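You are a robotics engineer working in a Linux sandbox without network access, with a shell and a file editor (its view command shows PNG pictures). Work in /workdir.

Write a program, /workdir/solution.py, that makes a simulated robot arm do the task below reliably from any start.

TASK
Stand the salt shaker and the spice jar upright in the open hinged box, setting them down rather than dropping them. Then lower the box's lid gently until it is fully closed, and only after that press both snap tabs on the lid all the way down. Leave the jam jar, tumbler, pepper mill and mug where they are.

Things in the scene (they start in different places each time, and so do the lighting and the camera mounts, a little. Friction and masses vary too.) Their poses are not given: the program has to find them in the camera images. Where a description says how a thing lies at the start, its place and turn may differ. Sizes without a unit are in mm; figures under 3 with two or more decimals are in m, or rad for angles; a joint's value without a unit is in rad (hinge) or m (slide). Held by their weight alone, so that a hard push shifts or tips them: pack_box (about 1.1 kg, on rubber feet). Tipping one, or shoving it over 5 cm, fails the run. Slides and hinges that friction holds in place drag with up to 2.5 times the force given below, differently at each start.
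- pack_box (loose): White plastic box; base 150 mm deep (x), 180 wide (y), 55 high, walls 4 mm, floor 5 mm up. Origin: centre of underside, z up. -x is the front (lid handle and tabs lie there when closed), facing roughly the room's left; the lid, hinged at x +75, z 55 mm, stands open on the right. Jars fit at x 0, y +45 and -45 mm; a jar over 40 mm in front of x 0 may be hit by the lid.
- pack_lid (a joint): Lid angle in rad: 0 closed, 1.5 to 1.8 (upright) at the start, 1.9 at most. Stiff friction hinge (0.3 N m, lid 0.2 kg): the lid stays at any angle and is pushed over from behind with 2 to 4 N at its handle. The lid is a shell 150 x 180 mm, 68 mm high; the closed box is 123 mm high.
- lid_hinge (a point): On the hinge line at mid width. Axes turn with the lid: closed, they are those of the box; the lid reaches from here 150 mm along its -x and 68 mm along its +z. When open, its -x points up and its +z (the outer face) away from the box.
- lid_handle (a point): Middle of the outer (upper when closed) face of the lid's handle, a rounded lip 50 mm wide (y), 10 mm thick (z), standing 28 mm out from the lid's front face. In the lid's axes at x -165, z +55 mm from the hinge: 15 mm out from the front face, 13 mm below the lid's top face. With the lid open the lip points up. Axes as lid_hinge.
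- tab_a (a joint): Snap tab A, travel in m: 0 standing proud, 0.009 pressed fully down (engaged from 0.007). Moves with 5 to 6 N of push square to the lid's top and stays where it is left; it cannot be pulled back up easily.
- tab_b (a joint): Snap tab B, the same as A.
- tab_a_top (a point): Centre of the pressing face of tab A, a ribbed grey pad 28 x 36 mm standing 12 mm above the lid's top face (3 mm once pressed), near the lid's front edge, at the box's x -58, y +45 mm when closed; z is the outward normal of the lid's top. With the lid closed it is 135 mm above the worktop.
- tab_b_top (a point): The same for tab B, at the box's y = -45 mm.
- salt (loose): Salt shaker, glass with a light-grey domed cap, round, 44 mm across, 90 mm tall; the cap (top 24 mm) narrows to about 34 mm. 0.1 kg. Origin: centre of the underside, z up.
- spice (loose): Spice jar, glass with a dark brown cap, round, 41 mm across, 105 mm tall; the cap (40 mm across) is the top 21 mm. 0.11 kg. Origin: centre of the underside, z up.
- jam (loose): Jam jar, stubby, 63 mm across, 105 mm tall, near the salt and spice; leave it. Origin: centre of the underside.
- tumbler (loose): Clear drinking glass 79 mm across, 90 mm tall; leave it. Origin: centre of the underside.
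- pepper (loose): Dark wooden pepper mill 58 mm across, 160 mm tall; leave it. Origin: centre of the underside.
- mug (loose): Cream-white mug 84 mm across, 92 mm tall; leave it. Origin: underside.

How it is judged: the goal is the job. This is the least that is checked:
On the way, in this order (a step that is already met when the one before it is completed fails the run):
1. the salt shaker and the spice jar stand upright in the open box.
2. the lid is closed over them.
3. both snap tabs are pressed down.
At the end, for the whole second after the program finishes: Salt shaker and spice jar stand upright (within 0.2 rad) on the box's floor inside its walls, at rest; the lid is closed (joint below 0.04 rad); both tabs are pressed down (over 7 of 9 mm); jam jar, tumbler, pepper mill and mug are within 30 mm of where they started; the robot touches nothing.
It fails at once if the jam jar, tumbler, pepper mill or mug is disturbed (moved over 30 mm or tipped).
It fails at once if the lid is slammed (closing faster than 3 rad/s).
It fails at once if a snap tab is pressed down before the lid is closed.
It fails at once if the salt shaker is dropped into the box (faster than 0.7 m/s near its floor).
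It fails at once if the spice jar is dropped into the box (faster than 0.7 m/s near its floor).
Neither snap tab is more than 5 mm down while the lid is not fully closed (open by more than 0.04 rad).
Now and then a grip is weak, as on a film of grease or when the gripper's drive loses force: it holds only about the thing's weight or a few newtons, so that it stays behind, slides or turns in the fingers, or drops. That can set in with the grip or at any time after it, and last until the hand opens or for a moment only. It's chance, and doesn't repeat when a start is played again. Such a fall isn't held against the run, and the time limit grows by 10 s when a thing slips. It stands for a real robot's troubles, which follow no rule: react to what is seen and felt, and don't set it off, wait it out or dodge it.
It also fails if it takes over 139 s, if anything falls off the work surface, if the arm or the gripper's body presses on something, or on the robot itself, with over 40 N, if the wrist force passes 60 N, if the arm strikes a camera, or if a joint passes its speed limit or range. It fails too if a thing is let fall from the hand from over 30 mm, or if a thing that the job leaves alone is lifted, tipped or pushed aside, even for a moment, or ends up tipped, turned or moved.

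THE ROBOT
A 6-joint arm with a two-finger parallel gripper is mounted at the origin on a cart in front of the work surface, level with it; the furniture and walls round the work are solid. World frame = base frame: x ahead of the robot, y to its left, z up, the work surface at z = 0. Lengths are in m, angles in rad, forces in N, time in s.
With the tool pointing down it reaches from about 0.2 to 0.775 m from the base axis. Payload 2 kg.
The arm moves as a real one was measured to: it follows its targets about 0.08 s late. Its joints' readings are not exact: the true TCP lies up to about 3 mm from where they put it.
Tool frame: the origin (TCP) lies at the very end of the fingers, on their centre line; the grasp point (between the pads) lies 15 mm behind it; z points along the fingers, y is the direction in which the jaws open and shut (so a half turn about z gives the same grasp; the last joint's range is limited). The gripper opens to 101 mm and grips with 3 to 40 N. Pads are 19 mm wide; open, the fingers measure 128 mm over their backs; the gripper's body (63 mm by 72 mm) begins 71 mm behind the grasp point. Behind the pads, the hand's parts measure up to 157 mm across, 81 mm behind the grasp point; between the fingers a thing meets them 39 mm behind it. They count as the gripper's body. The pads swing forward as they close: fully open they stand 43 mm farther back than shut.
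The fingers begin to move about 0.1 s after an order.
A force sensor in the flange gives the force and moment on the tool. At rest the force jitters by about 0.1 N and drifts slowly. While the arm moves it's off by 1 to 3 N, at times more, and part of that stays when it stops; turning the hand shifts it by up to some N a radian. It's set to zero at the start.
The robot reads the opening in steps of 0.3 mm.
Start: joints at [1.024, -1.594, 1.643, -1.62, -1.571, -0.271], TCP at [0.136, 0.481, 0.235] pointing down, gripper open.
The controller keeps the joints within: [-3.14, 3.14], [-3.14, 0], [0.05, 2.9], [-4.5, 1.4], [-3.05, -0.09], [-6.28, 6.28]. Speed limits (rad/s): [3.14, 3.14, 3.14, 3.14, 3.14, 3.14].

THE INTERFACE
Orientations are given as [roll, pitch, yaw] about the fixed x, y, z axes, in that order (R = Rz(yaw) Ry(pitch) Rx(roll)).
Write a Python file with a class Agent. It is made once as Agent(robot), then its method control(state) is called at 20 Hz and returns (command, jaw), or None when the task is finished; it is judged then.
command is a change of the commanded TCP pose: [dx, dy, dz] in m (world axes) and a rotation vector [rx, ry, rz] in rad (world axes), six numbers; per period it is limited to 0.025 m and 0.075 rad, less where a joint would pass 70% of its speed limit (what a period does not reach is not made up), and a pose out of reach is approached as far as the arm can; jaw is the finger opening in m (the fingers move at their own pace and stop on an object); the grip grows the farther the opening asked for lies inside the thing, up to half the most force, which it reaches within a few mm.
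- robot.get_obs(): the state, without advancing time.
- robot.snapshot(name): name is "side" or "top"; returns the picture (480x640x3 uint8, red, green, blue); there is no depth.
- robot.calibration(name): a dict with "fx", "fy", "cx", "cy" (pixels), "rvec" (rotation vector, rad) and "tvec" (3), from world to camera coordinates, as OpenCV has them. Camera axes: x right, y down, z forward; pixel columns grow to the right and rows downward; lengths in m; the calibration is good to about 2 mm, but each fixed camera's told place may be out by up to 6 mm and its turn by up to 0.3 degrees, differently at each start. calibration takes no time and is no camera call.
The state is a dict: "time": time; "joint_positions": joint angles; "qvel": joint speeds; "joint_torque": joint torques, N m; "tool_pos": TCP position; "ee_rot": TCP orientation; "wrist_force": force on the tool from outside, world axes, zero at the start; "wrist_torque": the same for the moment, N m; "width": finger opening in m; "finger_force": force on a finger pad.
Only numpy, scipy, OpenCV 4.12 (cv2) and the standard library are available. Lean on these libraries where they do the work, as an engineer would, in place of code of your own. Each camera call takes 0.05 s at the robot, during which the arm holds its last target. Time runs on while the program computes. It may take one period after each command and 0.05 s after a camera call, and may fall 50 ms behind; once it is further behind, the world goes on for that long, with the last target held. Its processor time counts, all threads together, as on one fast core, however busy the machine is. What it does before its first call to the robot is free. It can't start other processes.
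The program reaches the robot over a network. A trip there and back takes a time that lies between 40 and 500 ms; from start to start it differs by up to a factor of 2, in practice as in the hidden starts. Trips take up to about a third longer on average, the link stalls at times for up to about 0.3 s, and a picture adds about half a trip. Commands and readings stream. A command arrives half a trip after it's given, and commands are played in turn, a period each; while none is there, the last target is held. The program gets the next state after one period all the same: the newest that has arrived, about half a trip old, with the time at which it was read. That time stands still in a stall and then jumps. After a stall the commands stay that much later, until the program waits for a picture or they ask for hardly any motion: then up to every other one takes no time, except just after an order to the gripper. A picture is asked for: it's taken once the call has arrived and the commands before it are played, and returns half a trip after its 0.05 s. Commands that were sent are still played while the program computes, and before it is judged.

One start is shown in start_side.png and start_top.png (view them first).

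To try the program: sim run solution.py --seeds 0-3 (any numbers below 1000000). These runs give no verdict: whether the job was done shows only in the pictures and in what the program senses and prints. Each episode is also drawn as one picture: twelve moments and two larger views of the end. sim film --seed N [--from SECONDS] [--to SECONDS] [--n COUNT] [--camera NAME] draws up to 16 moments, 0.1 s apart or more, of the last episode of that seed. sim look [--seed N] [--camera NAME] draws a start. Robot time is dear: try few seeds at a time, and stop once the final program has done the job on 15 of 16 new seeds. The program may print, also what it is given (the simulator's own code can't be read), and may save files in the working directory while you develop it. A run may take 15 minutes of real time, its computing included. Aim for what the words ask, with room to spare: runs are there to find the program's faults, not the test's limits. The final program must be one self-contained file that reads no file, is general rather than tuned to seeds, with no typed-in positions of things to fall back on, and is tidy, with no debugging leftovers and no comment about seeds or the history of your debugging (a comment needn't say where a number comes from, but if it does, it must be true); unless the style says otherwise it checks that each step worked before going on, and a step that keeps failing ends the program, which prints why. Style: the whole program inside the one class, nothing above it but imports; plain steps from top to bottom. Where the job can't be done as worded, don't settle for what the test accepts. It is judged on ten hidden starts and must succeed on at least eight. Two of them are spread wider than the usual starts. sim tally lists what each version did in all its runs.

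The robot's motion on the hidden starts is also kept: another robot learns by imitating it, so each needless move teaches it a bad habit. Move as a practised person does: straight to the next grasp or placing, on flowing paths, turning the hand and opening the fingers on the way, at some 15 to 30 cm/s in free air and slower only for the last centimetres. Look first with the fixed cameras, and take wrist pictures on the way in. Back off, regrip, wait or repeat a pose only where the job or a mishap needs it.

```bash
cd /workdir; ls -la; sim --help; nproc; python3 -V
```

View /workdir/start_side.png

View /workdir/start_top.png

```text
total 696
drwxr-xr-x  3 agent agent   4096 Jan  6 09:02 .
drwxr-xr-x 23 root  root    4096 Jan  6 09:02 ..
drwxr-xr-x  2 agent agent   4096 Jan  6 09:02 pics
-rw-r--r--  1 agent agent 344729 Jan  1  1970 start_side.png
-rw-r--r--  1 agent agent 348309 Jan  1  1970 start_top.png
usage: sim [-h] {run,look,film,tally} ...

positional arguments:
  {run,look,film,tally}

options:
  -h, --help            show this help message and exit
4
Python 3.13.15
```

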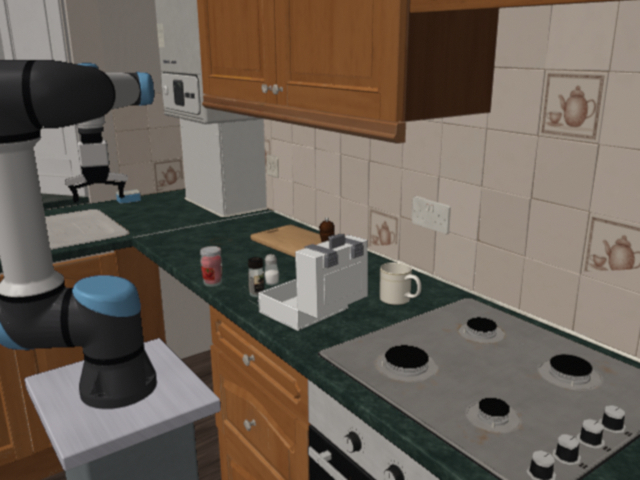

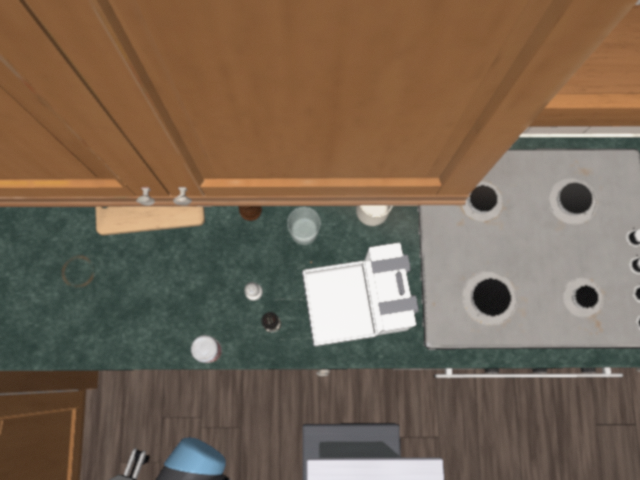

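```bash
cd /workdir; for c in run look film tally; do sim $c --help; done; ls pics; python3 -c "import cv2,scipy,numpy;print(cv2.__version__,scipy.__version__,numpy.__version__)"; pip list 2>/dev/null
```

```bash
cd /workdir; sim look --seed 1; sim look --seed 2 --camera top; ls -la pics
```

```text
usage: sim run [-h] [--seeds SEEDS] [--film] program

positional arguments:
  program

options:
  -h, --help     show this help message and exit
  --seeds SEEDS
  --film
usage: sim look [-h] [--seed SEED] [--camera CAMERA]

options:
  -h, --help       show this help message and exit
  --seed SEED
  --camera CAMERA
usage: sim film [-h] [--seed SEED] [--from START] [--to STOP] [--n N]
                [--camera CAMERA]

options:
  -h, --help       show this help message and exit
  --seed SEED
  --from START
  --to STOP
  --n N
  --camera CAMERA
usage: sim tally [-h] [program]

positional arguments:
  program

options:
  -h, --help  show this help message and exit
4.12.0 1.16.1 2.3.5
```

```text
picture: /workdir/pics/look_1.png
picture: /workdir/pics/look_2.png
total 704
drwxr-xr-x 2 agent agent   4096 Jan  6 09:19 .
drwxr-xr-x 3 agent agent   4096 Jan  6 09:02 ..
-rw-r--r-- 1 agent agent 354387 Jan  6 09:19 look_1.png
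-rw-r--r-- 1 agent agent 355359 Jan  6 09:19 look_2.png
```

```bash
cd /workdir; mkdir -p data; cat > capture.py <<'E'
import numpy as np, cv2, pickle, os, time
class Agent:
    def __init__(s, robot):
        s.r=robot
    def control(s, st):
        d={'st':st}
        for n in ('top','side'):
            d[n]=s.r.snapshot(n); d['c'+n]=s.r.calibration(n)
            print(s.r.get_obs()['time'])
        print(st, d['ctop'], d['cside'])
        pickle.dump(d,open('data/cap_%d.pkl'%time.time_ns(),'wb'))
        return None
E
time sim run capture.py --seeds 0-1; ls data pics
```

View /workdir/pics/look_2.png

```text
seed 0: ran (2.4 s)
  peaks (forces smoothed over 0.04 s; joint_speed as a share of its limit): {'wrist_N': 0.02, 'joint_speed': 0.0}
  printed:
    0.3667
    0.9167
    {'time': 0.0, 'joint_positions': array([ 1.023696, -1.5939  ,  1.6434  , -1.6203  , -1.5708  , -0.271308]), 'qvel': array([ 0.000793  , -0.00036031, -0.00170717, -0.0004042 , -0.00131969,
           -0.00020742]), 'joint_torque': array([ 3.54117155e-02, -2.15457457e+01, -2.25005388e+01, -2.44072533e+00,
           -6.10530172e-03,  1.71838815e-02]), 'tool_pos': array([0.13614825, 0.48109978, 0.23499387]), 'ee_rot': array([ 3.14158813e+00, -2.55445470e-06,  1.29500400e+00]), 'wrist_force': array([0., 0., 0.]), 'wrist_torque': array([-8.06386705e-05, -1.13461186e-03,  6.86338511e-04]), 'finger_force': 0.0, 'width': 0.10082} {'fx': 589.2382811340972, 'fy': 589.2382811340972, 'cx': 309.14756708257323, 'cy': 255.22560546067334, 'rvec': array([ 2.10505791, -2.11383965,  0.2275706 ]), 'tvec': array([0.16567505, 0.63666733, 1.32871184])} {'fx': 593.4611738650705, 'fy': 593.4611738650705, 'cx': 318.2487822633369, 'cy': 238.1438854029561, 'rvec': array([ 1.8068481 , -0.61823452,  0.41685662]), 'tvec': array([-0.39752756,  0.29680565,  1.20424314])}
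seed 1: ran (2.26 s)
  peaks (forces smoothed over 0.04 s; joint_speed as a share of its limit): {'wrist_N': 0.02, 'joint_speed': 0.0}
  printed:
    0.325
    0.8333
    {'time': 0.0, 'joint_positions': array([ 1.023696, -1.5939  ,  1.6434  , -1.6203  , -1.5708  , -0.271296]), 'qvel': array([-0.00026197,  0.00038337, -0.00148216,  0.00016724,  0.00161598,
            0.00112372]), 'joint_torque': array([  0.04473525, -21.60212506, -22.47925921,  -2.4343403 ,
             0.04140536,   0.04002399]), 'tool_pos': array([0.13614825, 0.48109978, 0.23499387]), 'ee_rot': array([ 3.14158813e+00, -2.55450898e-06,  1.29499200e+00]), 'wrist_force': array([0., 0., 0.]), 'wrist_torque': array([0.0131508 , 0.00876669, 0.00495536]), 'finger_force': 0.0, 'width': 0.10082} {'fx': 589.2382811340972, 'fy': 589.2382811340972, 'cx': 309.14756708257323, 'cy': 255.22560546067334, 'rvec': array([ 2.10452317, -2.1442159 ,  0.20665044]), 'tvec': array([0.15696893, 0.60083042, 1.34023046])} {'fx': 593.4611738650705, 'fy': 593.4611738650705, 'cx': 318.2487822633369, 'cy': 238.1438854029561, 'rvec': array([ 1.83902715, -0.6125525 ,  0.41733331]), 'tvec': array([-0.4094123 ,  0.28419024,  1.20725785])}
2 run
data:
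cap_1799227204900648600.pkl
cap_1799227205478886993.pkl

pics:
look_1.png
look_2.png

real	0m3.849s
user	0m0.028s
sys	0m0.000s
```

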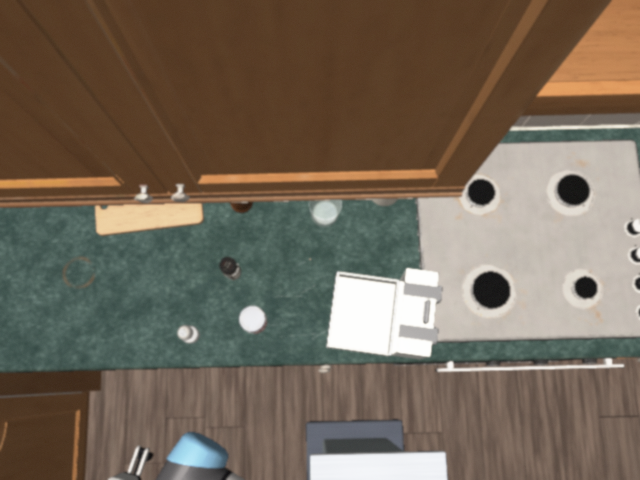

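```bash
cd /workdir; sed -i '/print(/d' capture.py; sim run capture.py --seeds 2-23 | tail -3; python3 - <<'E'
import glob,os,pickle,cv2,numpy as np
fs=sorted(glob.glob('data/cap_*'))
print(len(fs))
D=[pickle.load(open(f,'rb')) for f in fs]
for i,f in enumerate(fs): os.rename(f,'data/s%03d.pkl'%i)
for n,(x0,y0,x1,y1) in (('top',(130,170,470,390)),('side',(140,180,480,400))):
    T=[d[n][y0:y1,x0:x1,::-1].copy() for d in D]
    for i,t in enumerate(T): cv2.putText(t,str(i),(5,20),0,.6,(0,255,255),2)
    cv2.imwrite('pics/m_%s.png'%n,np.vstack([np.hstack(T[i:i+4]) for i in range(0,24,4)]))
for d in D[:6]:
  for n in ('ctop','cside'):
    R=cv2.Rodrigues(d[n]['rvec'])[0]; print(n,-R.T@d[n]['tvec'],R[2])
E
```

View /workdir/pics/m_top.png

View /workdir/pics/m_side.png

```text
seed 23: ran (2.48 s)
  peaks (forces smoothed over 0.04 s; joint_speed as a share of its limit): {'wrist_N': 0.02, 'joint_speed': 0.0}
22 run
24
ctop [0.3412624  0.15504149 1.42876038] [ 0.18783561 -0.00667541 -0.9821778 ]
cside [-0.28329441 -1.0835449   0.67195889] [ 0.55647786  0.75883328 -0.33838506]
ctop [0.34148617 0.16573208 1.43324413] [ 0.21181259 -0.00193935 -0.97730838]
cside [-0.30087672 -1.08853651  0.64875632] [ 0.56423523  0.76439626 -0.31198873]
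ctop [0.32753432 0.14751692 1.45762935] [ 0.20672887  0.00269114 -0.97839457]
cside [-0.27821534 -1.08859756  0.66704596] [ 0.55418762  0.77308546 -0.30856921]
ctop [0.34278463 0.1470908  1.45254626] [ 0.19465989  0.00279041 -0.98086683]
cside [-0.30126273 -1.09105429  0.66374247] [ 0.56037634  0.76206564 -0.3243984 ]
ctop [0.34314674 0.15423937 1.4252869 ] [ 0.21459815 -0.00813387 -0.97666856]
cside [-0.29332911 -1.08226352  0.67308052] [ 0.56884434  0.75743143 -0.32048985]
ctop [0.31653495 0.15380501 1.45668621] [ 0.22015301 -0.00446421 -0.97545514]
cside [-0.27133369 -1.09291132  0.65683409] [ 0.54030059  0.77997792 -0.31576847]
```

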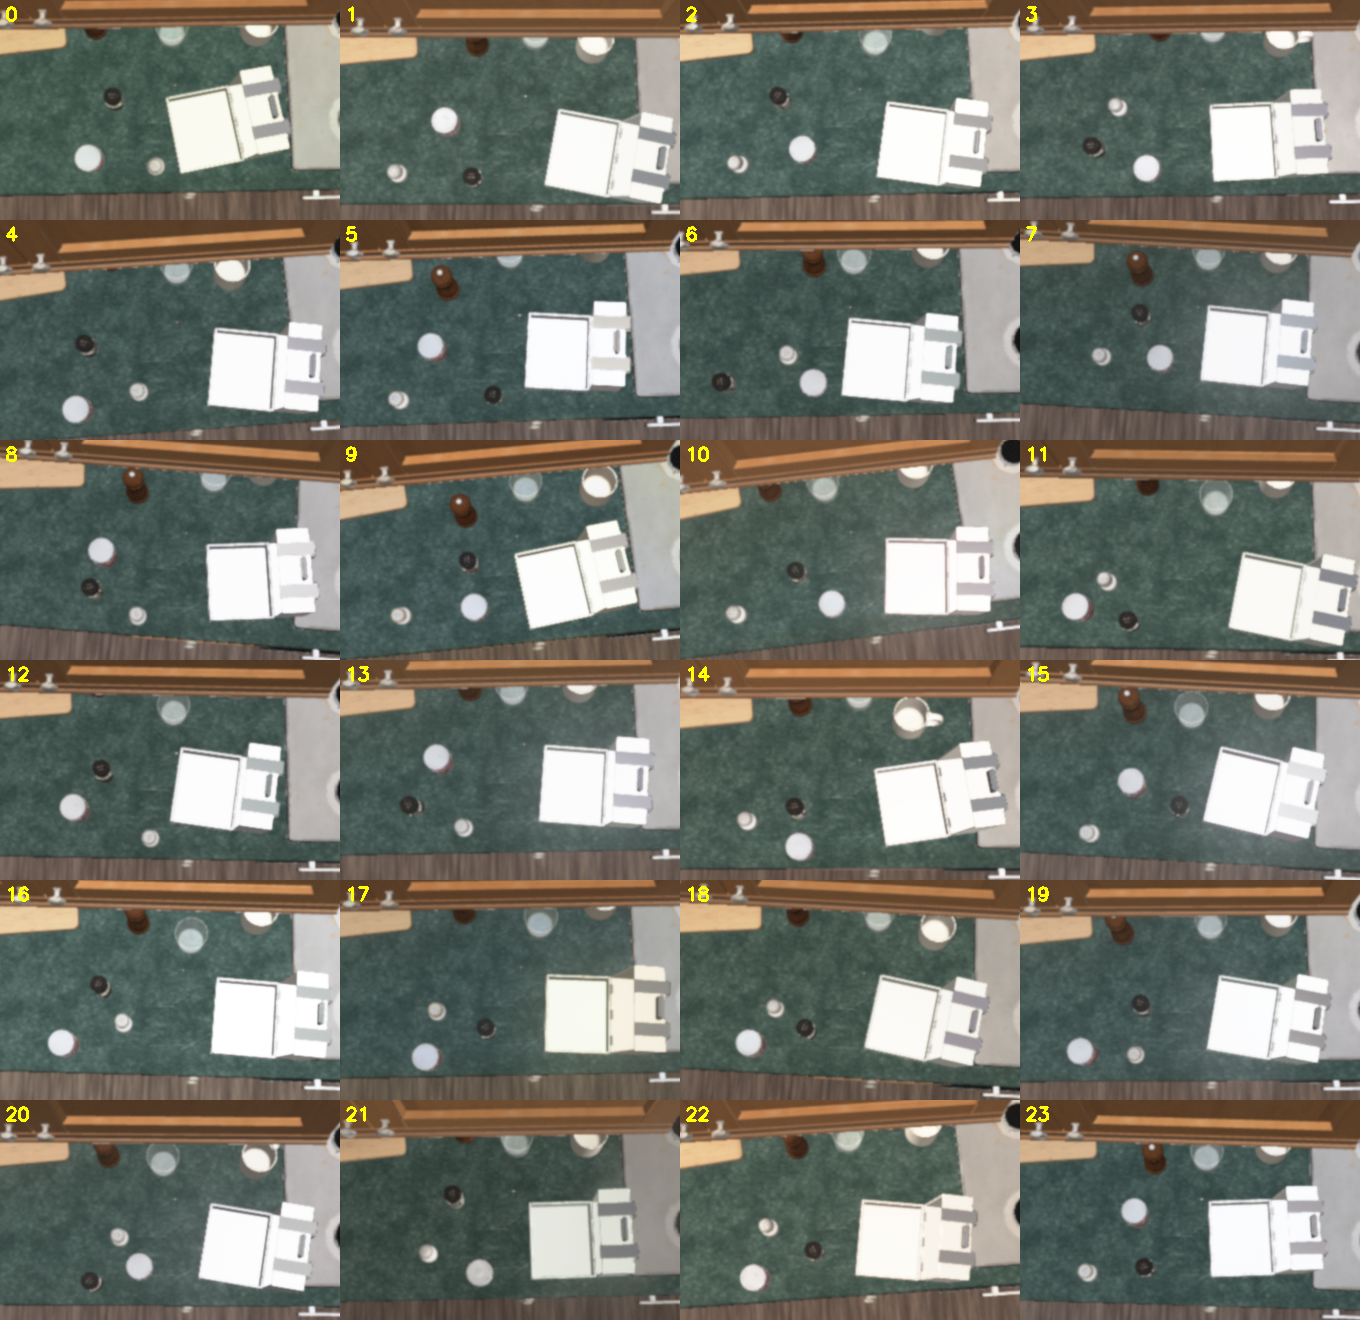

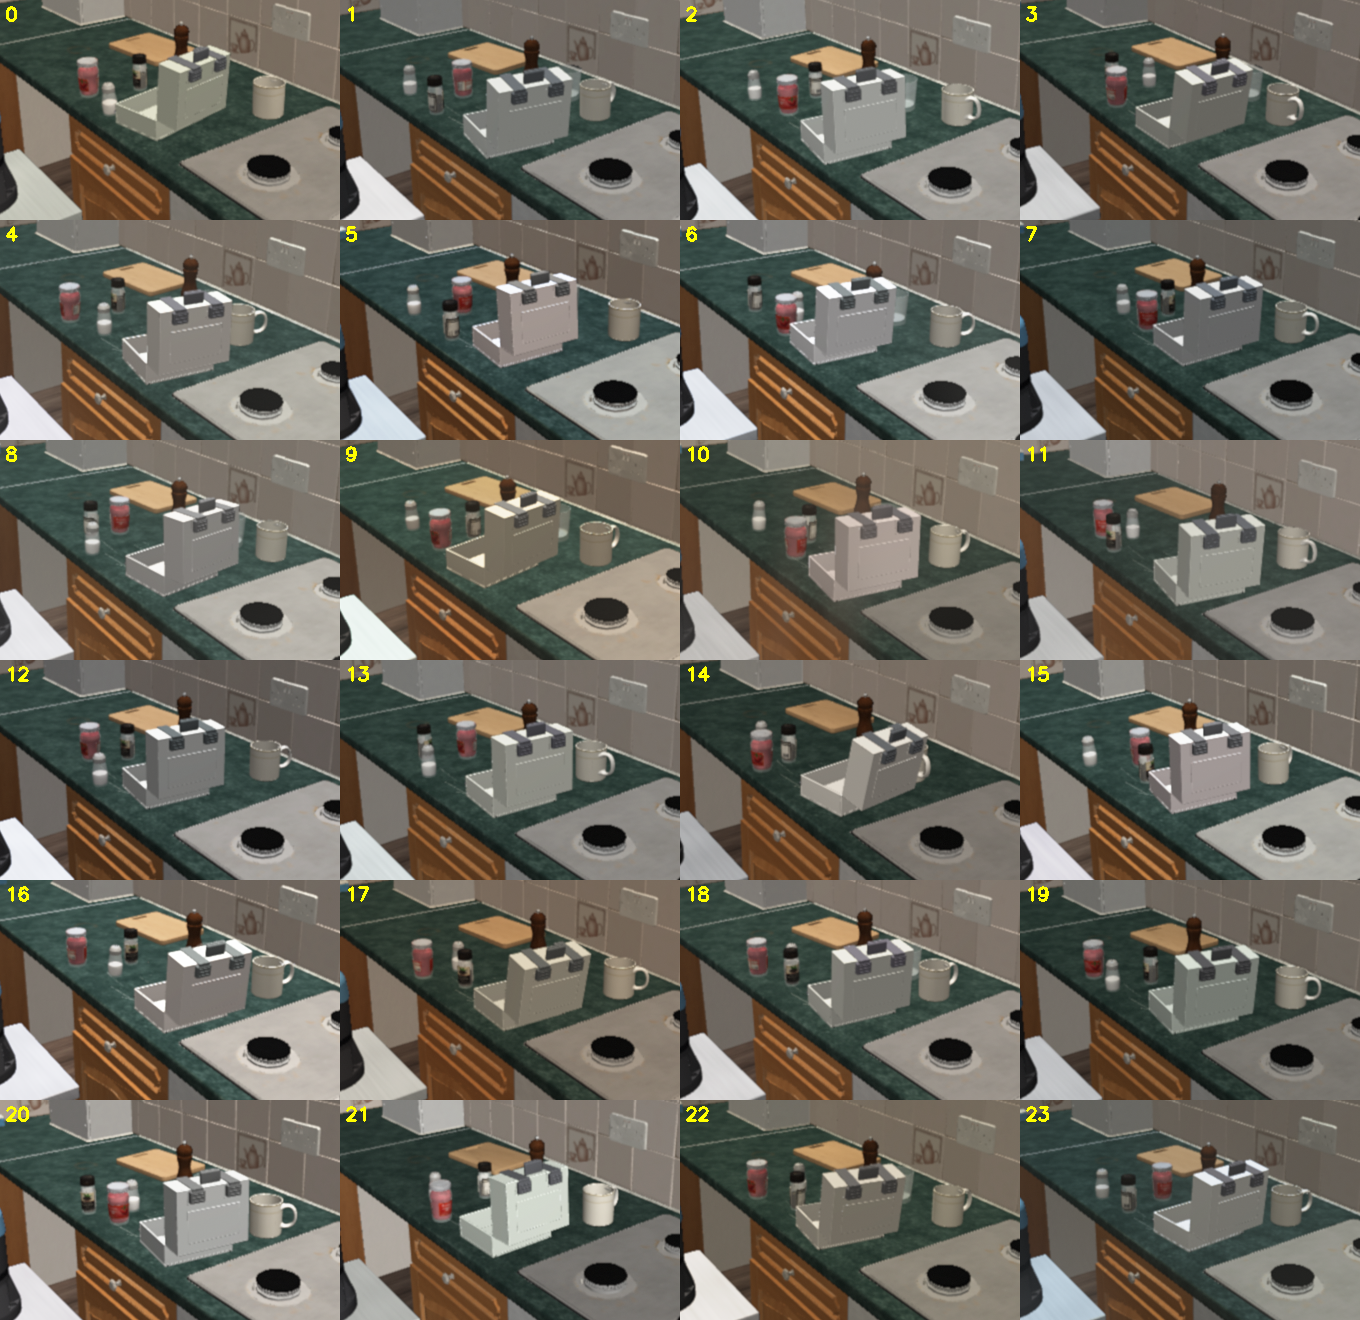

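```bash
cd /workdir; cat > util.py <<'E'
import pickle,cv2,numpy as np
def load(i): return pickle.load(open('data/s%03d.pkl'%i,'rb'))
def proj(c,P):
    R=cv2.Rodrigues(c['rvec'])[0]; q=np.asarray(P)@R.T+c['tvec']
    return np.stack([c['fx']*q[...,0]/q[...,2]+c['cx'],c['fy']*q[...,1]/q[...,2]+c['cy']],-1)
def ray(c,uv):
    R=cv2.Rodrigues(c['rvec'])[0]
    return -R.T@c['tvec'],R.T@np.array([(uv[0]-c['cx'])/c['fx'],(uv[1]-c['cy'])/c['fy'],1])
def back(c,uv,z):
    o,d=ray(c,uv); return o+d*(z-o[2])/d[2]
E
python3 - <<'E'
from util import *
rows=[]
for i in (0,5,14):
    d=load(i)
    a=cv2.resize(d['top'][220:360,190:450,::-1],None,fx=3.5,fy=3.5,interpolation=cv2.INTER_CUBIC)
    b=cv2.resize(d['side'][210:350,190:420,::-1],None,fx=3.5,fy=3.5,interpolation=cv2.INTER_CUBIC)
    rows.append(np.hstack([a,b]))
cv2.imwrite('pics/z.png',np.vstack(rows))
E
```

View /workdir/pics/z.png

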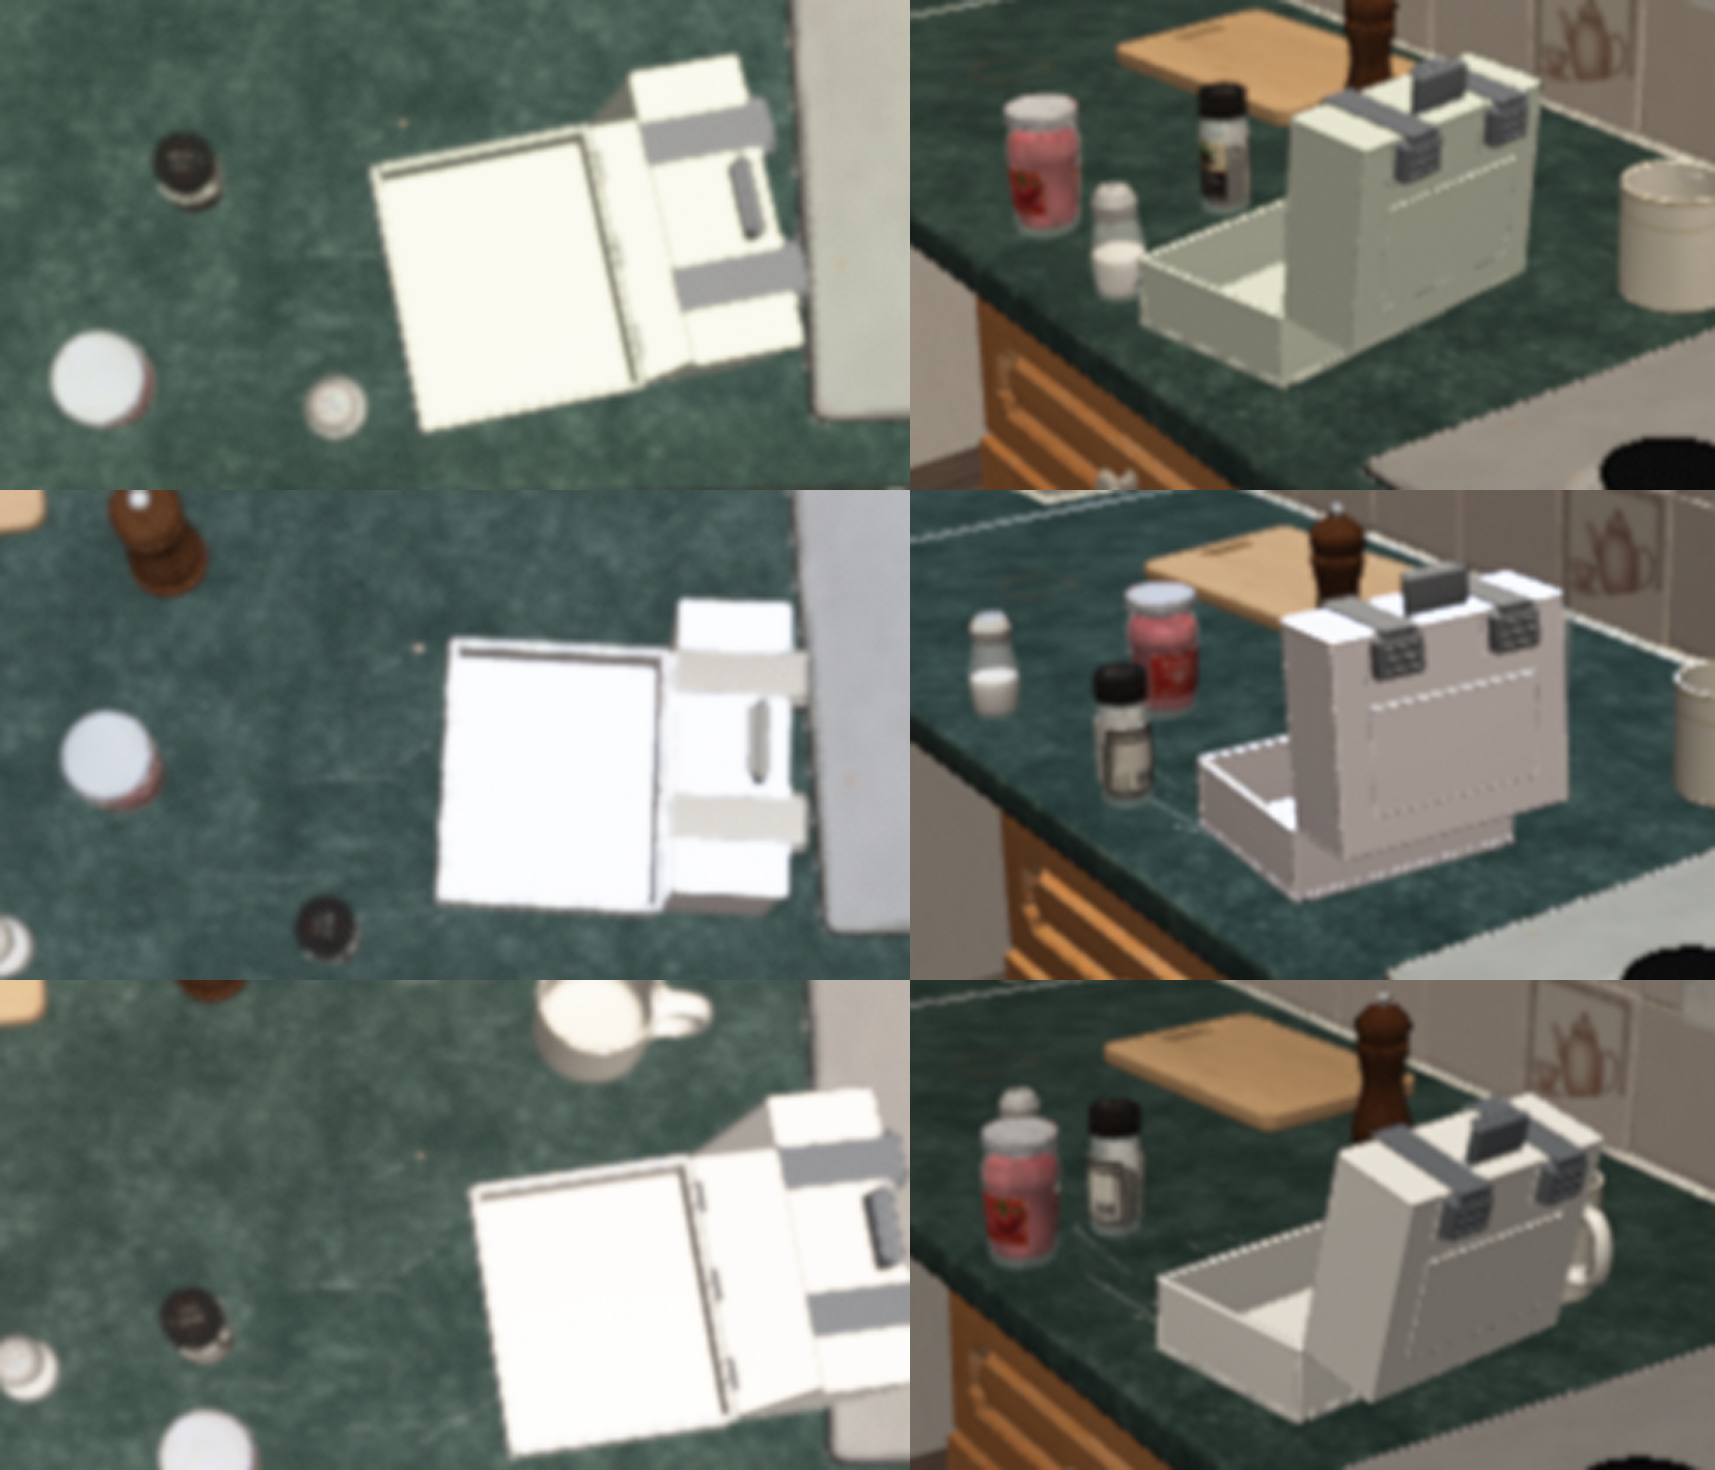

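```bash
cd /workdir; python3 - <<'E'
from util import *
d=load(0)
cv2.imwrite('pics/z.png',np.vstack([cv2.resize(d[n][a:b,:,::-1],None,fx=2.5,fy=2.5,interpolation=cv2.INTER_CUBIC) for n,a,b in (('top',0,260),('side',0,260))]))
for uv in [(100,370),(400,370),(200,340),(200,260),(300,270),(300,340)]: print(uv,back(d['ctop'],uv,0))
E
```

View /workdir/pics/z.png

```text
(100, 370) [0.34587395 0.64775733 0.        ]
(400, 370) [ 0.33232076 -0.06568887  0.        ]
(200, 340) [0.41210317 0.41130988 0.        ]
(200, 260) [0.60747284 0.41439562 0.        ]
(300, 270) [ 5.77967022e-01  1.68502898e-01 -2.22044605e-16]
(300, 340) [0.40758026 0.17124068 0.        ]
```

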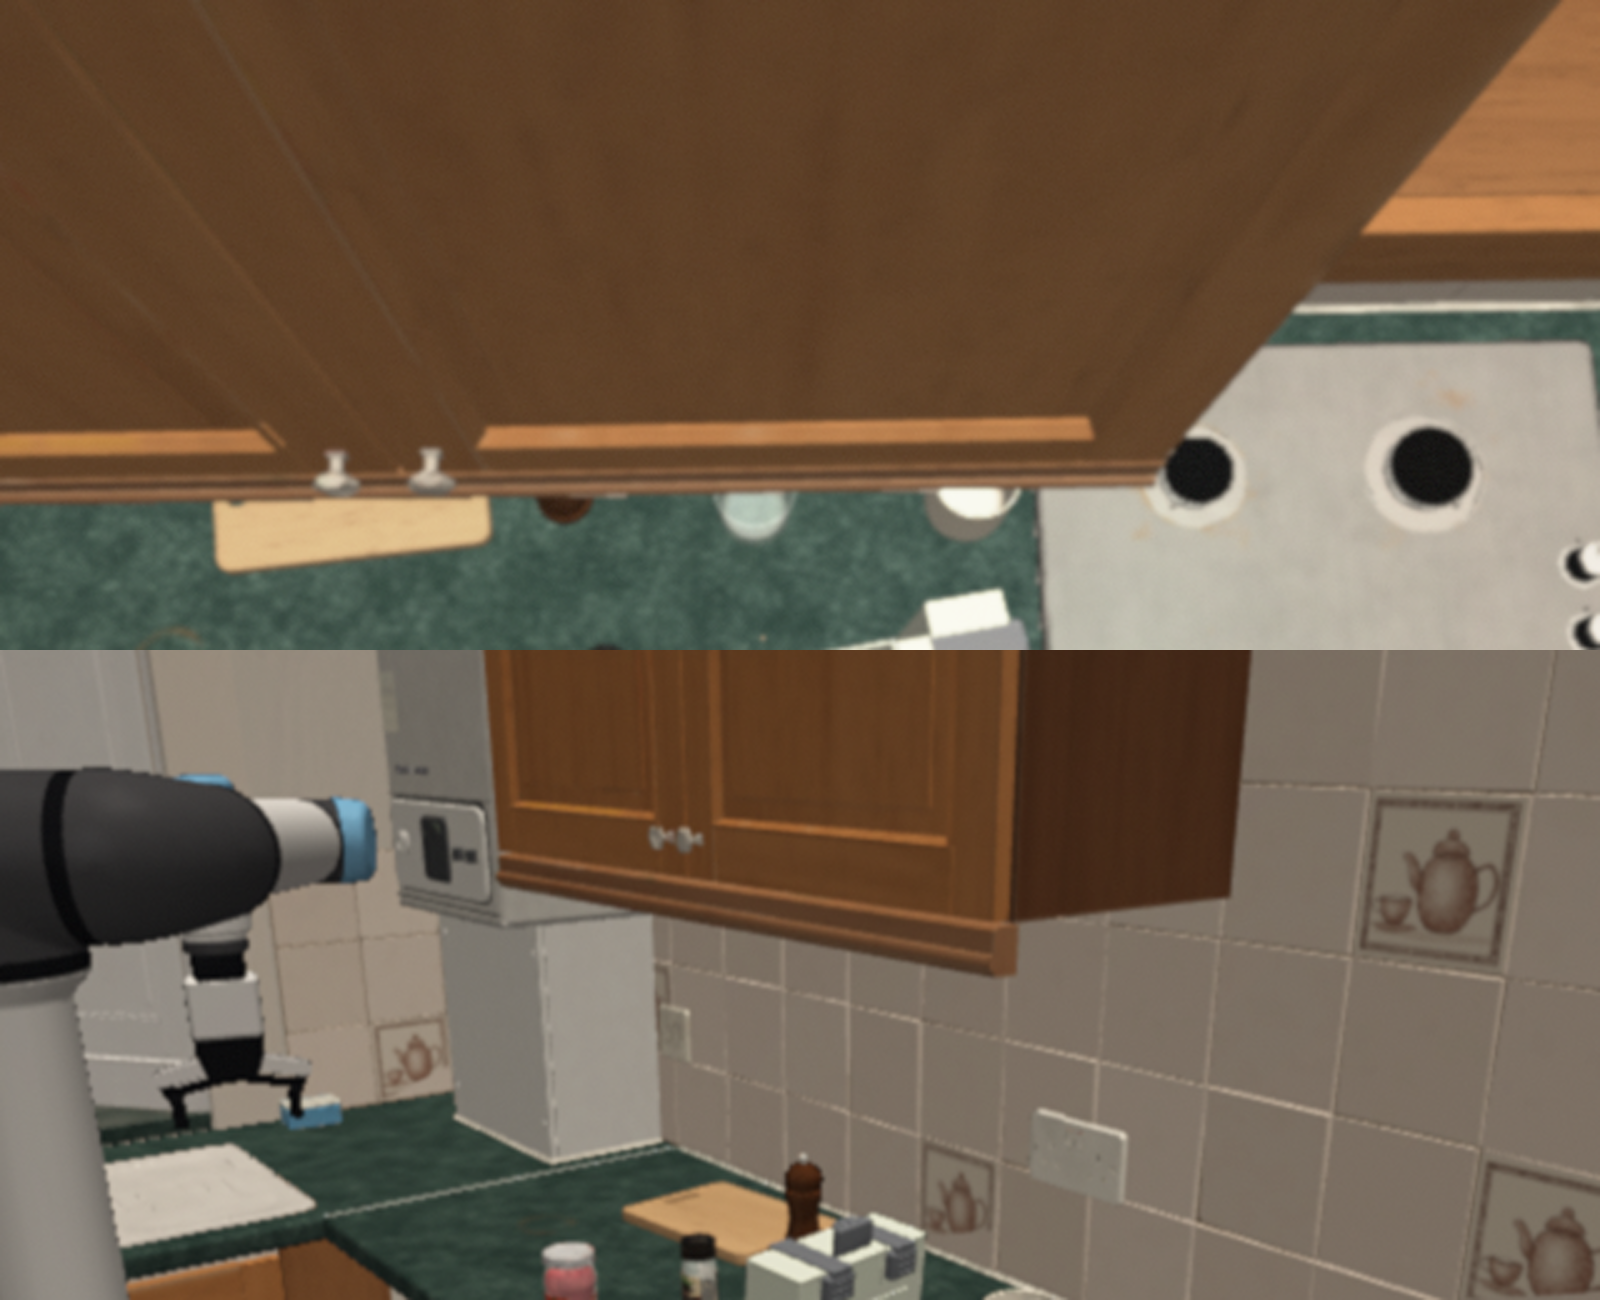

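```bash
cd /workdir; python3 - <<'E'
from util import *
d=load(0)
def tri(a,b):
    o1,d1=ray(d['ctop'],np.array(a)/2.5);o2,d2=ray(d['cside'],(np.array(b)-[0,650])/2.5)
    t=np.linalg.lstsq(np.c_[d1,-d2],o2-o1,rcond=None)[0]
    print(o1+t[0]*d1,o2+t[1]*d2)
tri((1157,485),(995,972));tri((430,485),(683,838));tri((335,487),(656,836))
print(proj(d['cside'],[[.136,.481,.235],[.136,.481,.278],[.136,.481,.568]])*2.5+[0,650])
E
```

```text
[ 0.6315814  -0.11932478  0.44872062] [ 0.6403986  -0.12676471  0.45341539]
[0.61270192 0.36179509 0.54018136] [0.62322784 0.3553179  0.54188967]
[0.61277313 0.42145755 0.53919484] [0.624445   0.41451505 0.54067808]
[[ 239.31516287 1156.82472218]
 [ 233.70771552 1117.36278384]
 [ 192.96274321  830.62347338]]
```

```bash
cd /workdir; cat > vis.py <<'E'
import itertools
import cv2
import numpy as np
from scipy import ndimage, optimize
from scipy.spatial.transform import Rotation as Rot

class V:
    HINGE = np.array([0.075, 0.0, 0.055])
    PLAN_ORIGIN = np.array([0.28, -0.25])
    PLAN_STEP = 0.002
    PLAN_SHAPE = (220, 450)
    def project(self, cam, pts):
        q = Rot.from_rotvec(cam["rvec"]).apply(np.reshape(pts, (-1, 3))) + cam["tvec"]
        return q[:, :2] / q[:, 2:] * [cam["fx"], cam["fy"]] + [cam["cx"], cam["cy"]] + cam.get('shift',0)
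    def plan_view(self, image, cam, z):
        cells = np.float32([[0, 0], [0, 200], [200, 0], [200, 200]])
        world = np.c_[self.PLAN_ORIGIN + cells * self.PLAN_STEP, [z] * 4]
        warp = cv2.getPerspectiveTransform(np.float32(self.project(cam, world)), cells[:, ::-1].copy())
        return cv2.warpPerspective(image, warp, self.PLAN_SHAPE[::-1]).astype(np.float32)
    def in_box(self, box, p):
        return Rot.from_euler("z", box[2]).apply(p) + [box[0], box[1], 0]
    def on_lid(self, box, angle, p):
        return self.in_box(box, Rot.from_euler("y", angle).apply(p) + self.HINGE)
    def corners(self, box):
        base = list(itertools.product((-.075, .075), (-.09, .09), (0.0, .055)))
        lid = list(itertools.product((-.15, 0), (-.09, .09), (0, .068)))
        return np.vstack([self.in_box(box, base), self.on_lid(box, box[3], lid)])
    def coarse(self, image, cam):
        white = self.plan_view(image, cam, .055).min(axis=2)
        u, v = np.mgrid[-65:66, -65:66] * self.PLAN_STEP
        best = (-np.inf,)
        for yaw in -np.pi / 2 + np.arange(-.7, .71, .07):
            x, y = u * np.cos(yaw) + v * np.sin(yaw), v * np.cos(yaw) - u * np.sin(yaw)
            out = np.maximum(np.abs(x) - .075, np.abs(y) - .09)
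            inside, around = (out < 0) & (out > -.03), (out > 0) & (out < .014) & (x < .06)
            score = cv2.filter2D(white, -1, np.float32(inside / inside.sum() - around / around.sum()))
            _, peak, _, cell = cv2.minMaxLoc(score)
            best = max(best, (peak, *(self.PLAN_ORIGIN + np.array(cell[::-1]) * self.PLAN_STEP), yaw))
        return best
    def outline(self, cam, box):
        px = np.float32(self.project(cam, self.corners(box)))
        rows, normals = [], []
        for own, other in ((0, 8), (8, 0)):
            hull = own + cv2.convexHull(px[own:own + 8], returnPoints=False).ravel()
            cover = cv2.convexHull(px[other:other + 8])
            for a, b in zip(hull, np.roll(hull, -1)):
                edge = px[b] - px[a]
                length = np.linalg.norm(edge)
                for t in np.arange(3, length - 3, 2) / length:
                    if cv2.pointPolygonTest(cover, tuple(map(float, px[a] + t * edge)), True) < -2:
                        rows.append((1 - t) * np.eye(16)[a] + t * np.eye(16)[b])
                        normals.append([edge[1] / length, -edge[0] / length])
        return np.array(rows), np.array(normals)
    def edges(self, white, cam, box, reach):
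        mix, normals = self.outline(cam, box)
        px = mix @ self.project(cam, self.corners(box))
        steps = np.arange(-reach, reach + .01, .25)
        probe = px[:, None] + steps[:, None] * normals[:, None]
        profile = ndimage.map_coordinates(white, [probe[..., 1], probe[..., 0]], order=1)
        drop = -ndimage.gaussian_filter1d(profile, 3, axis=1, order=1, mode='nearest') * 4
        at = drop.argmax(axis=1)
        good = (drop.max(axis=1) > 6) & (at > 0) & (at < len(steps) - 1)
        return mix[good], normals[good], (px + steps[at, None] * normals)[good], good.mean()
    def fit(self, views, box):
        whites = [im.min(axis=2).astype(np.float32) for im, _ in views]
        cams = [dict(c) for _, c in views]
        p = np.r_[box, np.zeros(6)]
        for reach in (10, 6, 3, 2.5):
            found = [self.edges(w, c, p[:4], reach) for w, c in zip(whites, cams)]
            def res(p):
                pts = self.corners(p[:4]); out=[]
                for i, (cam, (mix, n, px, _)) in enumerate(zip(cams, found)):
                    cam['shift'] = p[4 + 2 * i:6 + 2 * i]
                    out.append(((mix @ self.project(cam, pts) - px) * n).sum(axis=1) + p[8 + i])
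                return np.concatenate(out + [p[4:8] * .1, p[8:]])
            r = optimize.least_squares(res, p, loss='soft_l1', f_scale=.5, x_scale=[.002,.002,.02,.02]+[1]*6,ftol=1e-5)
            p = r.x; res(p)
        return p, cams, found, r
E
cat > t1.py <<'E'
from util import *; from vis import *; import time
np.set_printoptions(precision=3,suppress=True,linewidth=200)
v=V();T=[]
for i in range(24):
    d=load(i);t=time.process_time()
    b=v.coarse(d['top'],d['ctop'])
    p,cams,found,r=v.fit([(d['top'],d['ctop']),(d['side'],d['cside'])],[*b[1:],1.65])
    print(i,round(b[0]),p,np.array([f[3] for f in found]),np.median(abs(r.fun)).round(2),round(time.process_time()-t,2))
    if i in(0,1,9,11,14,21):
      row=[]
      for n,c,(x0,y0) in zip(('top','side'),cams,((280,220),(240,215))):
        im=cv2.resize(d[n][y0:y0+160,x0:x0+200,::-1],None,fx=2.5,fy=2.5,interpolation=cv2.INTER_CUBIC)
        for q in v.outline(c,p[:4])[0]@v.project(c,v.corners(p[:4])): cv2.circle(im,tuple(np.round((q-[x0,y0]+.5)*2.5-.5).astype(int)),1,(0,0,255),-1)
        for q in v.project(c,v.on_lid(p,p[3],[[-.178,.025,.055],[-.178,-.025,.055],[-.133,.045,.08],[-.133,-.045,.08]])): cv2.circle(im,tuple(np.round((q-[x0,y0]+.5)*2.5-.5).astype(int)),2,(0,255,255),-1)
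        row.append(im)
      T.append(np.hstack(row))
cv2.imwrite('pics/z.png',np.vstack([np.hstack(T[i:i+2]) for i in (0,2,4)]))
E
python3 t1.py
```

View /workdir/pics/z.png

```text
0 134 [ 0.5    0.082 -1.389  1.665 -3.168 -0.836  3.589  0.893 -0.123  0.051] [0.936 0.933] 0.17 0.16
1 142 [ 0.478  0.016 -1.767  1.705  0.941 -1.391 -0.914  1.627  0.079  0.278] [0.937 0.946] 0.19 0.15
2 145 [ 0.472  0.017 -1.732  1.538 -4.102 -4.504 -1.504 -4.454  0.083 -0.181] [0.939 0.895] 0.18 0.15
3 145 [ 0.481  0.05  -1.533  1.717  0.594 -2.103  1.416  0.336  0.183  0.045] [0.936 0.885] 0.2 0.14
4 150 [ 0.484  0.003 -1.741  1.576 -0.803 -0.284  2.47   1.268 -0.262  0.328] [0.936 0.8  ] 0.2 0.14
5 149 [ 0.517  0.036 -1.669  1.507 -9.921 -1.139 -5.712 -4.438 -0.136 -0.205] [0.925 0.94 ] 0.2 0.15
6 153 [ 0.479  0.083 -1.676  1.664 -0.959 -3.858 -0.025 -1.788  0.131  0.137] [0.936 0.833] 0.13 0.14
7 132 [ 0.521  0.042 -1.625  1.639 -3.882 -1.733 -0.78  -4.487 -0.182 -0.149] [0.928 0.939] 0.18 0.15
8 145 [ 0.507  0.018 -1.458  1.54   2.215 -1.609 -2.677  1.502 -0.141  0.382] [0.933 0.869] 0.17 0.15
9 149 [ 0.484  0.071 -1.452  1.653 -0.336 -1.457  1.449 -0.43   0.022  0.238] [0.941 0.793] 0.21 0.15
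10 126 [ 0.482  0.    -1.716  1.548 -2.737 -1.767 -1.869 -2.757 -0.137 -0.17 ] [0.939 0.924] 0.18 0.15
11 140 [ 0.469 -0.016 -1.758  1.637 -3.199 -3.918  2.202 -5.298 -0.237 -0.296] [0.92  0.987] 0.23 0.15
12 149 [ 0.522  0.058 -1.709  1.575 -9.247 -2.525 -5.283 -3.362 -0.208 -0.281] [0.933 0.902] 0.19 0.15
13 132 [ 0.518  0.025 -1.673  1.577 -4.217 -1.979 -3.503  0.331 -0.046  0.166] [0.935 0.913] 0.17 0.15
14 140 [ 0.512  0.04  -1.424  1.788  2.894  1.116  0.958  2.966  0.027  0.547] [0.883 0.888] 0.23 0.15
15 127 [ 0.525  0.038 -1.76   1.592 -5.873 -2.73  -1.892 -0.476 -0.228 -0.124] [0.929 0.911] 0.26 0.14
16 142 [ 0.489 -0.022 -1.633  1.666 -4.312 -2.69   0.246 -4.731  0.054 -0.27 ] [0.919 0.992] 0.2 0.14
17 124 [ 0.484  0.024 -1.618  1.763  1.271 -3.964  4.681  0.961 -0.384  0.175] [0.855 1.   ] 0.22 0.16
18 139 [ 0.502  0.043 -1.744  1.672 -5.674 -3.841 -1.893 -3.533 -0.435  0.072] [0.935 0.909] 0.21 0.15
19 135 [ 0.505  0.022 -1.752  1.69  -9.998 -3.323 -3.761 -3.026 -0.285 -0.292] [0.942 1.   ] 0.21 0.15
20 134 [ 0.497 -0.003 -1.734  1.566 -3.776 -4.941 -0.326  1.021 -0.147  0.025] [0.939 0.936] 0.18 0.15
21 128 [ 0.488  0.031 -1.556  1.517  1.175 -1.695  0.54  -0.087  0.126 -0.06 ] [0.933 0.88 ] 0.17 0.15
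22 138 [ 0.476  0.059 -1.727  1.749 -1.602 -4.057 -1.032 -0.346 -0.105  0.139] [0.936 0.895] 0.14 0.15
23 151 [ 0.52   0.043 -1.51   1.69  -0.923 -0.414 -0.744 -2.712  0.035  0.138] [0.935 0.962] 0.19 0.14
```

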